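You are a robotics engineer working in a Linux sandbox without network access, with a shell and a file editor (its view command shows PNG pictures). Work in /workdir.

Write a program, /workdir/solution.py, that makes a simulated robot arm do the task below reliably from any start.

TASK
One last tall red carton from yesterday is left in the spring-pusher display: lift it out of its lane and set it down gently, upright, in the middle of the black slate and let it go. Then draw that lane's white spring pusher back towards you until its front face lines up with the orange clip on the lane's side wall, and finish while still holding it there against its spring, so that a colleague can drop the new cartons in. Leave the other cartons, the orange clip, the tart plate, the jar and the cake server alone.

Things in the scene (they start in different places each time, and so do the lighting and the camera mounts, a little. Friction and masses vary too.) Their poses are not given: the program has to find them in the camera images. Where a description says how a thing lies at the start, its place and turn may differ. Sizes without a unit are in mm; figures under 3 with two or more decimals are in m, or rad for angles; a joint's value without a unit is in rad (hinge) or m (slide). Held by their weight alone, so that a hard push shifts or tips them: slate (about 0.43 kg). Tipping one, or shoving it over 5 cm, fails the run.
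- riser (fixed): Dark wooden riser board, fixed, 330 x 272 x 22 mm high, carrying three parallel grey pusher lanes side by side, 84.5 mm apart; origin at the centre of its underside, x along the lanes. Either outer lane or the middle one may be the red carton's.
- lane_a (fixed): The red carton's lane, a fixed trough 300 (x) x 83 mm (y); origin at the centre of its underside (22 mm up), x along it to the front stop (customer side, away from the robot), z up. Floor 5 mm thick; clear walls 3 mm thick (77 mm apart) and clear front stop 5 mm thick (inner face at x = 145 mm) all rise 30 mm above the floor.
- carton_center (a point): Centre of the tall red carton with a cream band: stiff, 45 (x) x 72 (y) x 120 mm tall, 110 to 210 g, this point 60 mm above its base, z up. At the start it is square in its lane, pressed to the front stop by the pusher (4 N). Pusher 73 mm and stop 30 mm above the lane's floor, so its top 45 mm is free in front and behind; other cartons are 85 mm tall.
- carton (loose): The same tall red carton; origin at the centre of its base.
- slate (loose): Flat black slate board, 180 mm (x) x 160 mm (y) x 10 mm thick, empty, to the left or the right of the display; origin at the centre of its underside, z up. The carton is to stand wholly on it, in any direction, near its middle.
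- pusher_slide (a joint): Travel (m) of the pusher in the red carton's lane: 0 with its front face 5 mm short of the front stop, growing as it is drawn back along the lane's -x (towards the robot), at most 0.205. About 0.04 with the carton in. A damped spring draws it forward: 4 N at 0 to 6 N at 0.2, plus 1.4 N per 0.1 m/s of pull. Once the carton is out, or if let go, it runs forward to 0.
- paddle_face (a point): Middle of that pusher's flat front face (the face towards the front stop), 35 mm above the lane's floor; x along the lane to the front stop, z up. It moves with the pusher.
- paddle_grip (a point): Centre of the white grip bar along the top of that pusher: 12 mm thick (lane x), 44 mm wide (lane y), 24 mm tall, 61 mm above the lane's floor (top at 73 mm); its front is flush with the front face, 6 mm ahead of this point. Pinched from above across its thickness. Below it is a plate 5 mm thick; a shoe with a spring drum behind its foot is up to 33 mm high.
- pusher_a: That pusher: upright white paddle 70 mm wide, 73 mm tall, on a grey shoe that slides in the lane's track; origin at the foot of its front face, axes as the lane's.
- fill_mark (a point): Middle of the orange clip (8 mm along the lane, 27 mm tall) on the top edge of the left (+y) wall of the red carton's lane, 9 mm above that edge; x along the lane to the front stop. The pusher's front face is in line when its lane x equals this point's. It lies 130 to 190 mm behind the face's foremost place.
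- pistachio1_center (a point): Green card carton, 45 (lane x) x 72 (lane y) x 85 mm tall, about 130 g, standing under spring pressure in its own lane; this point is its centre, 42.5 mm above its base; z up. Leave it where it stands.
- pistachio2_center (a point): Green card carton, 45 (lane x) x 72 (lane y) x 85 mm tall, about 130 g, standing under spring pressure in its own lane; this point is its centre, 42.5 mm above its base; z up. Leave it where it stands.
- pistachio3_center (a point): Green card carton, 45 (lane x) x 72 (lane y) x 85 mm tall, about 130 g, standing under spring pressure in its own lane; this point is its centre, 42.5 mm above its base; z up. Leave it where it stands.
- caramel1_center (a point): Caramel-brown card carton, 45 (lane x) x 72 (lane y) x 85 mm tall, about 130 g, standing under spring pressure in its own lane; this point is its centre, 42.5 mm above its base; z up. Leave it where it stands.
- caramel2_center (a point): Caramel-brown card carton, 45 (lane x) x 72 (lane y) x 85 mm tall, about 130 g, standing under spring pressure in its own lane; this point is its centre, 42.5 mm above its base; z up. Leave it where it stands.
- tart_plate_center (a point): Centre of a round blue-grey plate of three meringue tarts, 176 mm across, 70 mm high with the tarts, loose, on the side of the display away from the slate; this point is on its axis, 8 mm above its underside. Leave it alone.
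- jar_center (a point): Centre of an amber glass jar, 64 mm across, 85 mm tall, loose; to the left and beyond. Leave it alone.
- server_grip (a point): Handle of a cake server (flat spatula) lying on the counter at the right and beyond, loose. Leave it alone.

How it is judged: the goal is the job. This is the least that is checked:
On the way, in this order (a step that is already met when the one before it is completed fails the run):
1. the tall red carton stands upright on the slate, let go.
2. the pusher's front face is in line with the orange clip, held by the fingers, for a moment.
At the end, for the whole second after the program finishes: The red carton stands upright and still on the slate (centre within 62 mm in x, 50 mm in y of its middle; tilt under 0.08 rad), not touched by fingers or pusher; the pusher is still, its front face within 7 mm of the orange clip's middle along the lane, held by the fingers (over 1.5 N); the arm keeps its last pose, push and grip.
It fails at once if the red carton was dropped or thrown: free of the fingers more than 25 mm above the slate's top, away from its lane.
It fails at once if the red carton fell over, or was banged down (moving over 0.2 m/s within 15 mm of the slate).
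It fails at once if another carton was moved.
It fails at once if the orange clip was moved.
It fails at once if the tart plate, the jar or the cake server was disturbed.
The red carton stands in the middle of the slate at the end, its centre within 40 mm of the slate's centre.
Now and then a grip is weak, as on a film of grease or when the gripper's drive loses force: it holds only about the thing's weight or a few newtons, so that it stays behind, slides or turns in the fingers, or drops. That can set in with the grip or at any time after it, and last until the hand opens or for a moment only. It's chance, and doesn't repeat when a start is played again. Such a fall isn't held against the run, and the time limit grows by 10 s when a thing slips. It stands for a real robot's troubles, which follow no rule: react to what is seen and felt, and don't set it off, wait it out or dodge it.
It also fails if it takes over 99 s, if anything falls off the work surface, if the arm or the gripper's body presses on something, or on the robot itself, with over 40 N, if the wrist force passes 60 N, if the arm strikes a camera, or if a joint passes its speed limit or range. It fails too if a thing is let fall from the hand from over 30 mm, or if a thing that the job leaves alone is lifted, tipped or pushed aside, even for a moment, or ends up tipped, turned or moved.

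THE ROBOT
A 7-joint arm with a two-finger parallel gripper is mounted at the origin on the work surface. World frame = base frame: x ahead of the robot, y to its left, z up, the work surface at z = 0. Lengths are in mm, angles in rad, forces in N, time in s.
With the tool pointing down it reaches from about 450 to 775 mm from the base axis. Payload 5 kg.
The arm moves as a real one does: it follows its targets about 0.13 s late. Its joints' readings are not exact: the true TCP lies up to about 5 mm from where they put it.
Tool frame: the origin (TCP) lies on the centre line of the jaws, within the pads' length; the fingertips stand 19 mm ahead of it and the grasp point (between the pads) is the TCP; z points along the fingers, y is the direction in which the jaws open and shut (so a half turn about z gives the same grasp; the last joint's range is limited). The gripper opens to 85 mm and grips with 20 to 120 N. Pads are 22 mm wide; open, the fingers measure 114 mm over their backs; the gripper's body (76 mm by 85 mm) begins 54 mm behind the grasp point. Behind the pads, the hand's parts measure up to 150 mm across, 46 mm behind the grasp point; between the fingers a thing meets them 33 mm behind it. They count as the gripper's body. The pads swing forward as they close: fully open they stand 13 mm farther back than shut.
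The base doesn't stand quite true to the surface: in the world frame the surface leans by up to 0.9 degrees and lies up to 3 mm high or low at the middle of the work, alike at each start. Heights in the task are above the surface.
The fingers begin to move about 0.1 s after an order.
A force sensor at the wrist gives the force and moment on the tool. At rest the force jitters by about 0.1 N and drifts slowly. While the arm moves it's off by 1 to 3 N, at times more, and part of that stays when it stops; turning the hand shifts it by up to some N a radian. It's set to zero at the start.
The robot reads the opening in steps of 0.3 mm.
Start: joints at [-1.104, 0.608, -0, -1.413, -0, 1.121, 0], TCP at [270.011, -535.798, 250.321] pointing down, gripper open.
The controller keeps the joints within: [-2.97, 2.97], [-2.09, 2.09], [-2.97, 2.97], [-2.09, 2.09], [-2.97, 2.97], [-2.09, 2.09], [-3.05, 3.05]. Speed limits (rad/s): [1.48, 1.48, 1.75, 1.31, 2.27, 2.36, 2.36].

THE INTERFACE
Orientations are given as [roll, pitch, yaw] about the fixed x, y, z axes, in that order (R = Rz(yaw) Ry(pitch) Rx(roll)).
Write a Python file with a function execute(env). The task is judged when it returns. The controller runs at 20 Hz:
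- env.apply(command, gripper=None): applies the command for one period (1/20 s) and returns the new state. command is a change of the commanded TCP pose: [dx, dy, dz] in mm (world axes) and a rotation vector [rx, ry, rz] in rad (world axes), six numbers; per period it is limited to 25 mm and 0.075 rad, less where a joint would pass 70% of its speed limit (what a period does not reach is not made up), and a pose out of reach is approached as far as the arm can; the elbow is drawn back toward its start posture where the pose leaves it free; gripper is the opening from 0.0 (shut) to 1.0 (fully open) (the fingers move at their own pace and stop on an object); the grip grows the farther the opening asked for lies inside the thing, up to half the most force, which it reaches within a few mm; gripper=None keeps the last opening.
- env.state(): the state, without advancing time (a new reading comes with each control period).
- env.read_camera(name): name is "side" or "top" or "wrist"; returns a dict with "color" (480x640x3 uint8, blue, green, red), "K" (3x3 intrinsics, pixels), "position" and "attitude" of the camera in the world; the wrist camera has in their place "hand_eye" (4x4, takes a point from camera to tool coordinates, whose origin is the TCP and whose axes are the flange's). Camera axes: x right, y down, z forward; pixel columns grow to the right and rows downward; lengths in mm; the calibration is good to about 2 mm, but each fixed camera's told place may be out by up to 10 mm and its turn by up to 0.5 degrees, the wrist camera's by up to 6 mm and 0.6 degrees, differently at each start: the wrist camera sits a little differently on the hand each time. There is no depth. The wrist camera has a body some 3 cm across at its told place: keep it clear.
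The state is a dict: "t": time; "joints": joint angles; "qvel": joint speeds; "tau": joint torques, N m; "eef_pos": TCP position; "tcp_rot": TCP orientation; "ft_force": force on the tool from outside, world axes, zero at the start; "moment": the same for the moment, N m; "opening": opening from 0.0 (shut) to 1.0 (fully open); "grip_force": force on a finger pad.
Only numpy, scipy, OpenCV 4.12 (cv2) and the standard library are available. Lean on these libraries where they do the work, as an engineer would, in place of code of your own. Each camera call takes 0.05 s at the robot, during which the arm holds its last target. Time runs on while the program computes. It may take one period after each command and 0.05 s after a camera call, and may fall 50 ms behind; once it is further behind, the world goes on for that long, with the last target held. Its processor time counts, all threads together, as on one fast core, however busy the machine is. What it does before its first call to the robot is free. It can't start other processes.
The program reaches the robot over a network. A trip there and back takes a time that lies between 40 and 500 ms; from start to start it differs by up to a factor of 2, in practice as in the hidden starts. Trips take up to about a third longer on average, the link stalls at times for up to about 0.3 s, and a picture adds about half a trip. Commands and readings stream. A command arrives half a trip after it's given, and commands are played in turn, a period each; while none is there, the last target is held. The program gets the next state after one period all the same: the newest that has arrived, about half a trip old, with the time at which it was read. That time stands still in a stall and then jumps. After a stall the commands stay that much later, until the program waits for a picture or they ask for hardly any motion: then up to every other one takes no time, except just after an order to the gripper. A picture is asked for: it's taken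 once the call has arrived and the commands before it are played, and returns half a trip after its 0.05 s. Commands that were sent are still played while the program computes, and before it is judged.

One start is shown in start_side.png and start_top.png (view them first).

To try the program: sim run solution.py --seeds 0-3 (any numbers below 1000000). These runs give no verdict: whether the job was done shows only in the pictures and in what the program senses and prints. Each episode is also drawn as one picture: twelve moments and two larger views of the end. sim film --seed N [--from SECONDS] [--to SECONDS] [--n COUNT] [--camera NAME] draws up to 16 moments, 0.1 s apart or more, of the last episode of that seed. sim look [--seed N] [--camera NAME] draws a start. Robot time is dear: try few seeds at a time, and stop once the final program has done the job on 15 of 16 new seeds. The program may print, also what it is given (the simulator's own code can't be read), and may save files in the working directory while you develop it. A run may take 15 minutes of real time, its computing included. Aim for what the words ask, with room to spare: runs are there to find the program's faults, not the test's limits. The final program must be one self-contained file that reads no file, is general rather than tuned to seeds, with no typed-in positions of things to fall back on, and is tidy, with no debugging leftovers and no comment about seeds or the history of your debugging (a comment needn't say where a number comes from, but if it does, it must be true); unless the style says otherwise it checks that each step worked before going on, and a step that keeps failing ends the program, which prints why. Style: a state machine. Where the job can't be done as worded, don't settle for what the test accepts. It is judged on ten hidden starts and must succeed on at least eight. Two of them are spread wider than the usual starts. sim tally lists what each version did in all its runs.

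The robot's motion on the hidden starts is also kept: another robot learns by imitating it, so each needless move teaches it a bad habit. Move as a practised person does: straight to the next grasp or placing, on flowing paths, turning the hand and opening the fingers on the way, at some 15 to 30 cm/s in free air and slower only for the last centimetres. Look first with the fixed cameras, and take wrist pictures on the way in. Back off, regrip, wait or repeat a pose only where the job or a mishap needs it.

View /workdir/start_side.png

View /workdir/start_top.png

```bash
cd /workdir; ls -la; sim --help; sim run --help; sim look --help; sim film --help; python3 -V; nproc
```

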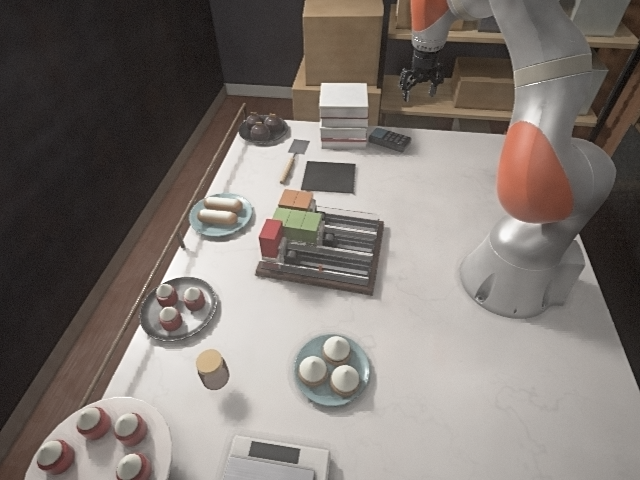

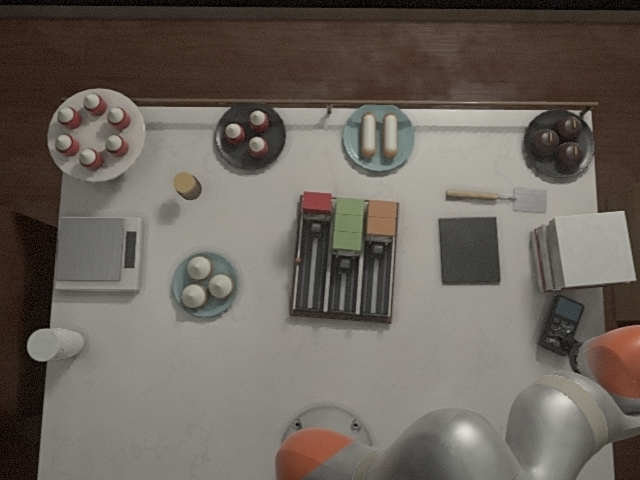

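```text
total 836
drwxr-xr-x  3 agent agent   4096 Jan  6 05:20 .
drwxr-xr-x 23 root  root    4096 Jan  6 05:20 ..
drwxr-xr-x  2 agent agent   4096 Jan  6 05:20 pics
-rw-r--r--  1 agent agent 414235 Jan  1  1970 start_side.png
-rw-r--r--  1 agent agent 425422 Jan  1  1970 start_top.png
usage: sim [-h] {run,look,film,tally} ...

positional arguments:
  {run,look,film,tally}

options:
  -h, --help            show this help message and exit
usage: sim run [-h] [--seeds SEEDS] [--film] program

positional arguments:
  program

options:
  -h, --help     show this help message and exit
  --seeds SEEDS
  --film
usage: sim look [-h] [--seed SEED] [--camera CAMERA]

options:
  -h, --help       show this help message and exit
  --seed SEED
  --camera CAMERA
usage: sim film [-h] [--seed SEED] [--from START] [--to STOP] [--n N]
                [--camera CAMERA]

options:
  -h, --help       show this help message and exit
  --seed SEED
  --from START
  --to STOP
  --n N
  --camera CAMERA
Python 3.13.15
4
```

```bash
cd /workdir; for s in 0 1 2 3 4 5; do sim look --seed $s --camera top; done; sim look --seed 0 --camera wrist; sim look --seed 0; ls -la pics; sim tally
```

```text
picture: /workdir/pics/look_1.png
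picture: /workdir/pics/look_2.png
picture: /workdir/pics/look_3.png
picture: /workdir/pics/look_4.png
picture: /workdir/pics/look_5.png
picture: /workdir/pics/look_6.png
picture: /workdir/pics/look_7.png
picture: /workdir/pics/look_8.png
total 3392
drwxr-xr-x 2 agent agent   4096 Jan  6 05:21 .
drwxr-xr-x 3 agent agent   4096 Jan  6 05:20 ..
-rw-r--r-- 1 agent agent 439455 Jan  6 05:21 look_1.png
-rw-r--r-- 1 agent agent 442100 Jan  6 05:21 look_2.png
-rw-r--r-- 1 agent agent 433989 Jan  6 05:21 look_3.png
-rw-r--r-- 1 agent agent 438205 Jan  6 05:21 look_4.png
-rw-r--r-- 1 agent agent 452192 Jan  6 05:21 look_5.png
-rw-r--r-- 1 agent agent 435812 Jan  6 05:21 look_6.png
-rw-r--r-- 1 agent agent 411004 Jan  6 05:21 look_7.png
-rw-r--r-- 1 agent agent 399494 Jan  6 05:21 look_8.png
no runs yet
```

```bash
cd /workdir; python3 -c "
import cv2,numpy as np
im=[cv2.imread(f'pics/look_{i}.png') for i in range(1,9)]
print([i.shape for i in im])
cv2.imwrite('m.png',np.vstack([np.hstack(im[0:3]),np.hstack(im[3:6])]))
cv2.imwrite('m2.png',np.hstack(im[6:8]))
"
```

View /workdir/m.png

View /workdir/m2.png

```text
[(480, 640, 3), (480, 640, 3), (480, 640, 3), (480, 640, 3), (480, 640, 3), (480, 640, 3), (480, 640, 3), (480, 640, 3)]
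```

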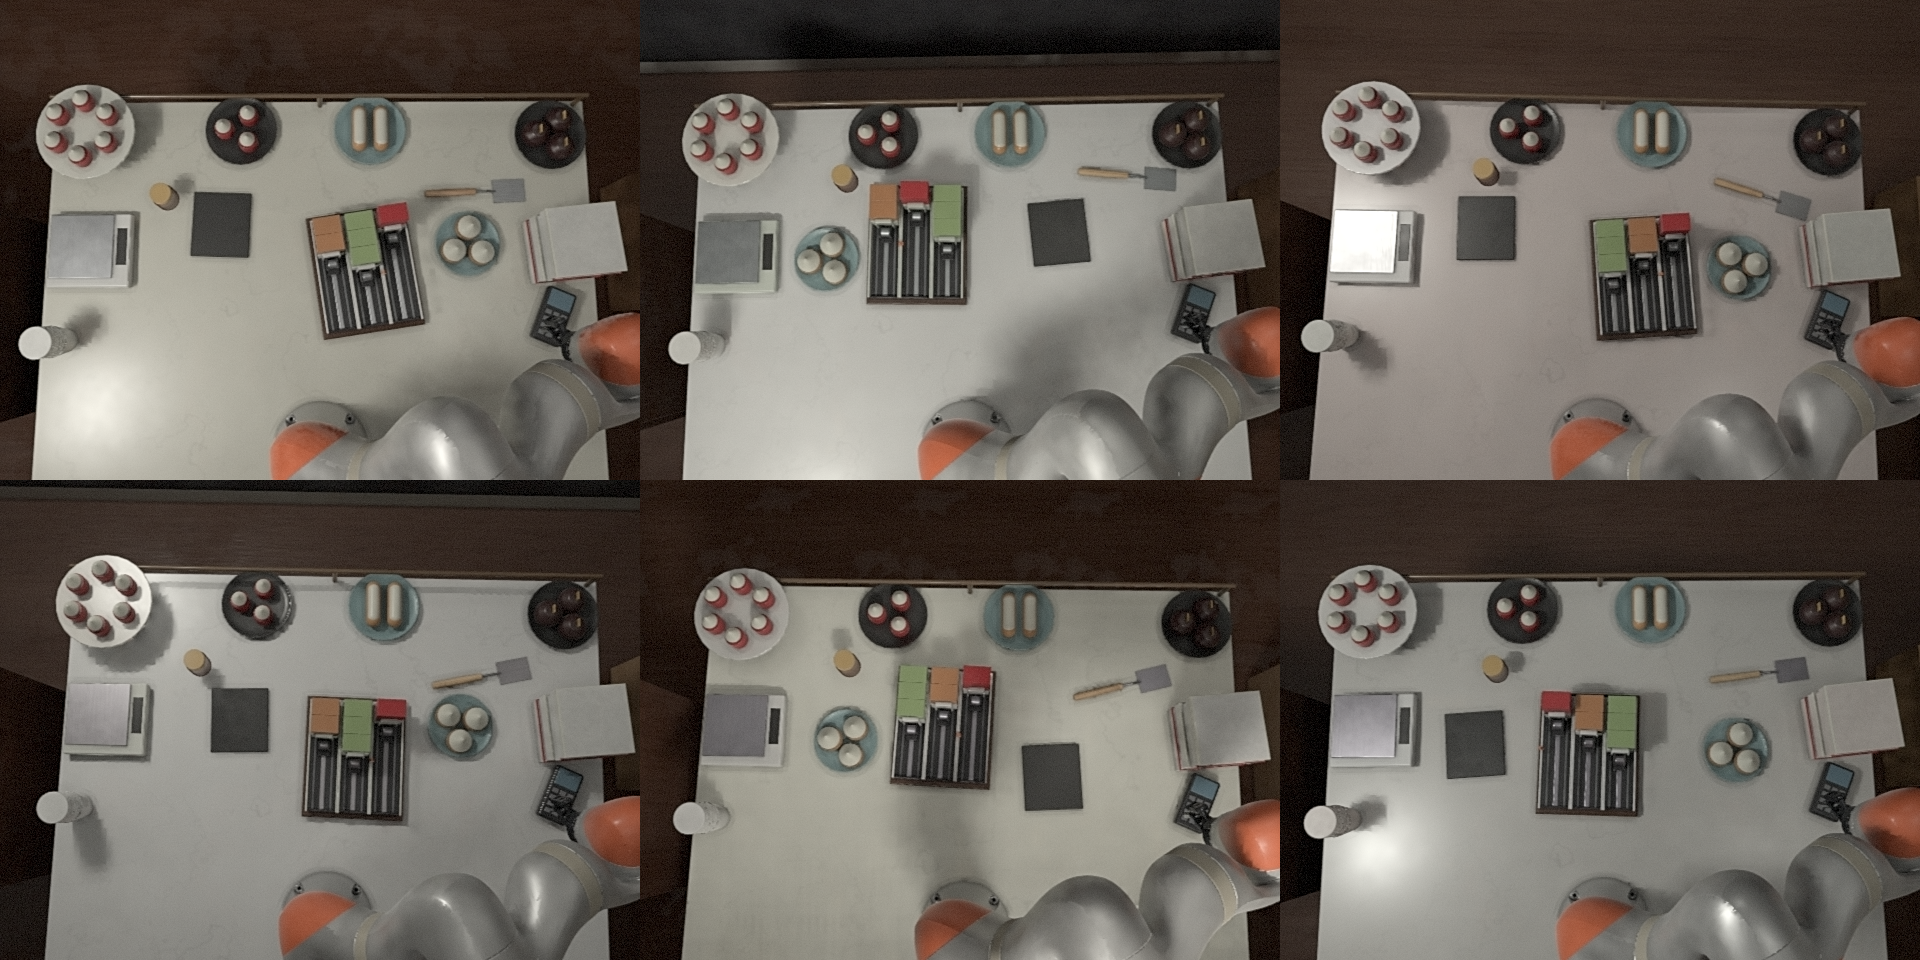

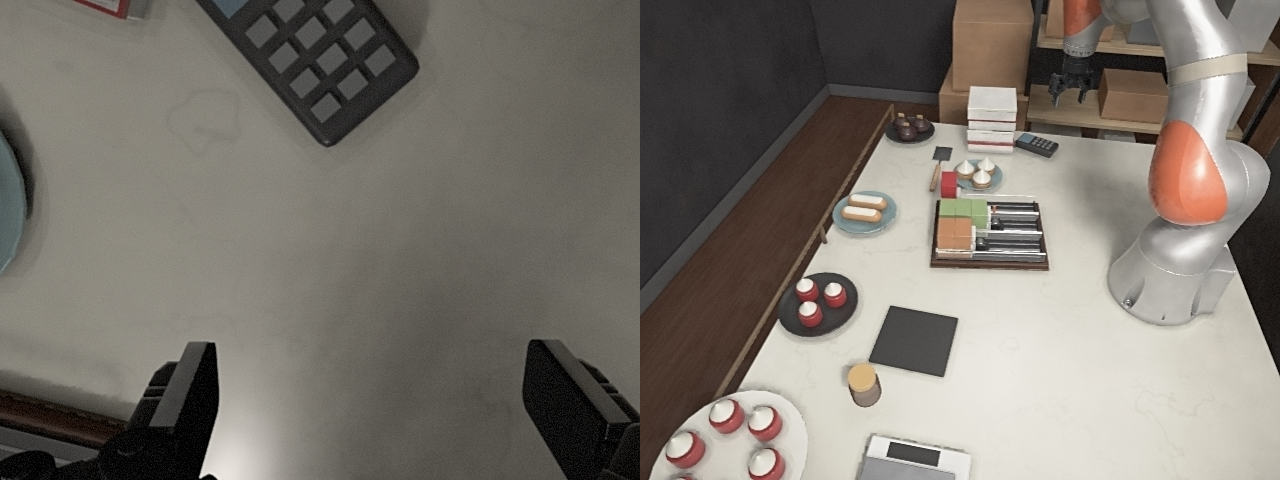

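```bash
cd /workdir; mkdir -p data; cat > probe.py <<'E'
import numpy as np, pickle, time, os
def execute(env):
    s=env.state(); print(s)
    d={'s':s}
    for n in ('top','side','wrist'):
        c=env.read_camera(n); d[n]=c
        print(n,{k:(np.round(v,3).tolist()) for k,v in c.items() if k!='color'}, env.state()['t'])
    i=len([f for f in os.listdir('/workdir/data') if f.startswith('start')])
    pickle.dump(d,open(f'/workdir/data/start_{time.time_ns()}.pk','wb'))
E
time sim run probe.py --seeds 0-3; ls data pics
```

```text
seed 0: ran (3.03 s)
  peaks (forces smoothed over 0.04 s; joint_speed as a share of its limit): {'wrist_N': 0.03, 'joint_speed': 0.0}
  printed:
    {'t': 0.0, 'joints': array([-1.10400525e+00,  6.07797263e-01,  1.01170367e-05, -1.41319769e+00,
           -1.34560383e-08,  1.12058687e+00,  1.00907365e-05]), 'qvel': array([-0.00397686, -0.00184734, -0.00298827,  0.00011122,  0.00176056,
            0.00702684,  0.00067885]), 'tau': array([-1.69337386e-02, -5.84542479e+01, -5.50404815e-01,  2.37497450e+01,
           -6.42075585e-01,  2.82622159e-02,  6.06749960e-03]), 'eef_pos': array([ 270.01554544, -535.80119702,  250.32356859]), 'tcp_rot': array([-3.14158689e+00, -1.08267236e-05, -1.10400703e+00]), 'ft_force': array([0., 0., 0.]), 'moment': array([-0.00263328, -0.0017033 , -0.00396087]), 'grip_force': 0.0, 'opening': 1.001592505854801}
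    top {'K': [[572.866, 0.0, 325.954], [0.0, 572.866, 240.609], [0.0, 0.0, 1.0]], 'position': [327.439, -5.372, 1564.697], 'attitude': [-2.998, -0.005, -1.581]} 0.3917
    side {'K': [[415.453, 0.0, 316.205], [0.0, 415.453, 236.421], [0.0, 0.0, 1.0]], 'position': [411.26, 786.589, 881.897], 'attitude': [-2.354, -0.016, -2.966]} 0.9833
    wrist {'K': [[525.721, 0.0, 321.992], [0.0, 525.721, 229.776], [0.0, 0.0, 1.0]], 'hand_eye': [[-0.0, -0.952, -0.305, 77.819], [1.0, -0.0, 0.0, -12.368], [-0.0, -0.305, 0.952, -122.492], [0.0, 0.0, 0.0, 1.0]]} 1.5667
seed 1: ran (2.82 s)
  peaks (forces smoothed over 0.04 s; joint_speed as a share of its limit): {'wrist_N': 0.03, 'joint_speed': 0.0}
  printed:
    {'t': 0.0, 'joints': array([-1.10399882e+00,  6.07803158e-01,  1.14686437e-06, -1.41320409e+00,
            1.80354074e-06,  1.12060389e+00, -2.62283194e-06]), 'qvel': array([-0.00341218, -0.00041325,  0.00437908,  0.00345184,  0.00224529,
            0.00409572,  0.00178516]), 'tau': array([-1.60411897e-02, -5.84476065e+01, -5.47212046e-01,  2.37576508e+01,
           -6.36159499e-01,  3.08129833e-02,  5.96351296e-03]), 'eef_pos': array([ 270.01120697, -535.79405905,  250.31772602]), 'tcp_rot': array([-3.14159037e+00,  1.84837841e-05, -1.10399604e+00]), 'ft_force': array([0., 0., 0.]), 'moment': array([ 0.00390862, -0.00894275,  0.0026458 ]), 'grip_force': 0.0, 'opening': 1.001592505854801}
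    top {'K': [[572.866, 0.0, 325.954], [0.0, 572.866, 240.609], [0.0, 0.0, 1.0]], 'position': [304.941, 6.791, 1582.47], 'attitude': [-2.991, 0.003, -1.591]} 0.3417
    side {'K': [[415.453, 0.0, 316.205], [0.0, 415.453, 236.421], [0.0, 0.0, 1.0]], 'position': [410.902, 800.57, 896.732], 'attitude': [-2.358, 0.015, -3.002]} 0.875
    wrist {'K': [[525.721, 0.0, 321.992], [0.0, 525.721, 229.776], [0.0, 0.0, 1.0]], 'hand_eye': [[-0.0, -0.952, -0.305, 77.82], [1.0, -0.0, 0.0, -12.375], [-0.0, -0.305, 0.952, -122.496], [0.0, 0.0, 0.0, 1.0]]} 1.3833
seed 2: ran (2.83 s)
  peaks (forces smoothed over 0.04 s; joint_speed as a share of its limit): {'wrist_N': 0.03, 'joint_speed': 0.0}
  printed:
    {'t': 0.0, 'joints': array([-1.10399016e+00,  6.07803378e-01,  5.28374808e-06, -1.41319829e+00,
           -5.19445890e-06,  1.12060905e+00,  1.66379567e-06]), 'qvel': array([ 0.00229185,  0.00112746,  0.00252395, -0.00270396,  0.00176859,
            0.00212538,  0.0005915 ]), 'tau': array([-1.70535522e-02, -5.84537026e+01, -5.57138161e-01,  2.37496725e+01,
           -6.40256099e-01,  2.87129591e-02, -1.11623716e-03]), 'eef_pos': array([ 270.01684363, -535.79252414,  250.31968371]), 'tcp_rot': array([ 3.14159099e+00,  1.80615620e-05, -1.10398523e+00]), 'ft_force': array([0., 0., 0.]), 'moment': array([ 0.00098437,  0.00513554, -0.00279701]), 'grip_force': 0.0, 'opening': 1.001592505854801}
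    top {'K': [[572.866, 0.0, 325.954], [0.0, 572.866, 240.609], [0.0, 0.0, 1.0]], 'position': [319.853, 21.878, 1592.217], 'attitude': [-2.992, -0.025, -1.557]} 0.3583
    side {'K': [[415.453, 0.0, 316.205], [0.0, 415.453, 236.421], [0.0, 0.0, 1.0]], 'position': [408.226, 807.068, 919.16], 'attitude': [-2.359, 0.002, -2.96]} 0.8667
    wrist {'K': [[525.721, 0.0, 321.992], [0.0, 525.721, 229.776], [0.0, 0.0, 1.0]], 'hand_eye': [[-0.0, -0.952, -0.305, 77.812], [1.0, -0.0, 0.0, -12.379], [-0.0, -0.305, 0.952, -122.503], [0.0, 0.0, 0.0, 1.0]]} 1.375
seed 3: ran (2.71 s)
  peaks (forces smoothed over 0.04 s; joint_speed as a share of its limit): {'wrist_N': 0.03, 'joint_speed': 0.0}
  printed:
    {'t': 0.0, 'joints': array([-1.10399640e+00,  6.07802221e-01, -1.14062188e-06, -1.41319902e+00,
            1.04605010e-05,  1.12060050e+00,  3.69202826e-06]), 'qvel': array([ 2.76182785e-04,  1.88957696e-03, -5.52255209e-04, -1.80487611e-03,
           -1.02246932e-04, -1.18498362e-03,  8.79249616e-05]), 'tau': array([-1.03107882e-02, -5.84508665e+01, -5.53670753e-01,  2.37436073e+01,
           -6.40428764e-01,  3.25678011e-02,  7.34960398e-03]), 'eef_pos': array([ 270.01483204, -535.79599253,  250.32011483]), 'tcp_rot': array([-3.14158389e+00,  9.08579798e-06, -1.10400558e+00]), 'ft_force': array([0., 0., 0.]), 'moment': array([-0.00260136, -0.00361636, -0.00553004]), 'grip_force': 0.0, 'opening': 1.001592505854801}
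    top {'K': [[572.866, 0.0, 325.954], [0.0, 572.866, 240.609], [0.0, 0.0, 1.0]], 'position': [332.417, 5.329, 1592.39], 'attitude': [-3.017, -0.003, -1.547]} 0.3333
    side {'K': [[415.453, 0.0, 316.205], [0.0, 415.453, 236.421], [0.0, 0.0, 1.0]], 'position': [390.711, 814.29, 884.302], 'attitude': [-2.319, -0.005, -2.974]} 0.7917
    wrist {'K': [[525.721, 0.0, 321.992], [0.0, 525.721, 229.776], [0.0, 0.0, 1.0]], 'hand_eye': [[-0.0, -0.952, -0.305, 77.818], [1.0, -0.0, 0.0, -12.371], [-0.0, -0.305, 0.952, -122.494], [0.0, 0.0, 0.0, 1.0]]} 1.2667
4 run
data:
start_1799212898274272629.pk
start_1799212898290936268.pk
start_1799212898317721528.pk
start_1799212898358447524.pk

pics:
look_1.png
look_2.png
look_3.png
look_4.png
look_5.png
look_6.png
look_7.png
look_8.png

real	0m4.350s
user	0m0.028s
sys	0m0.005s
```

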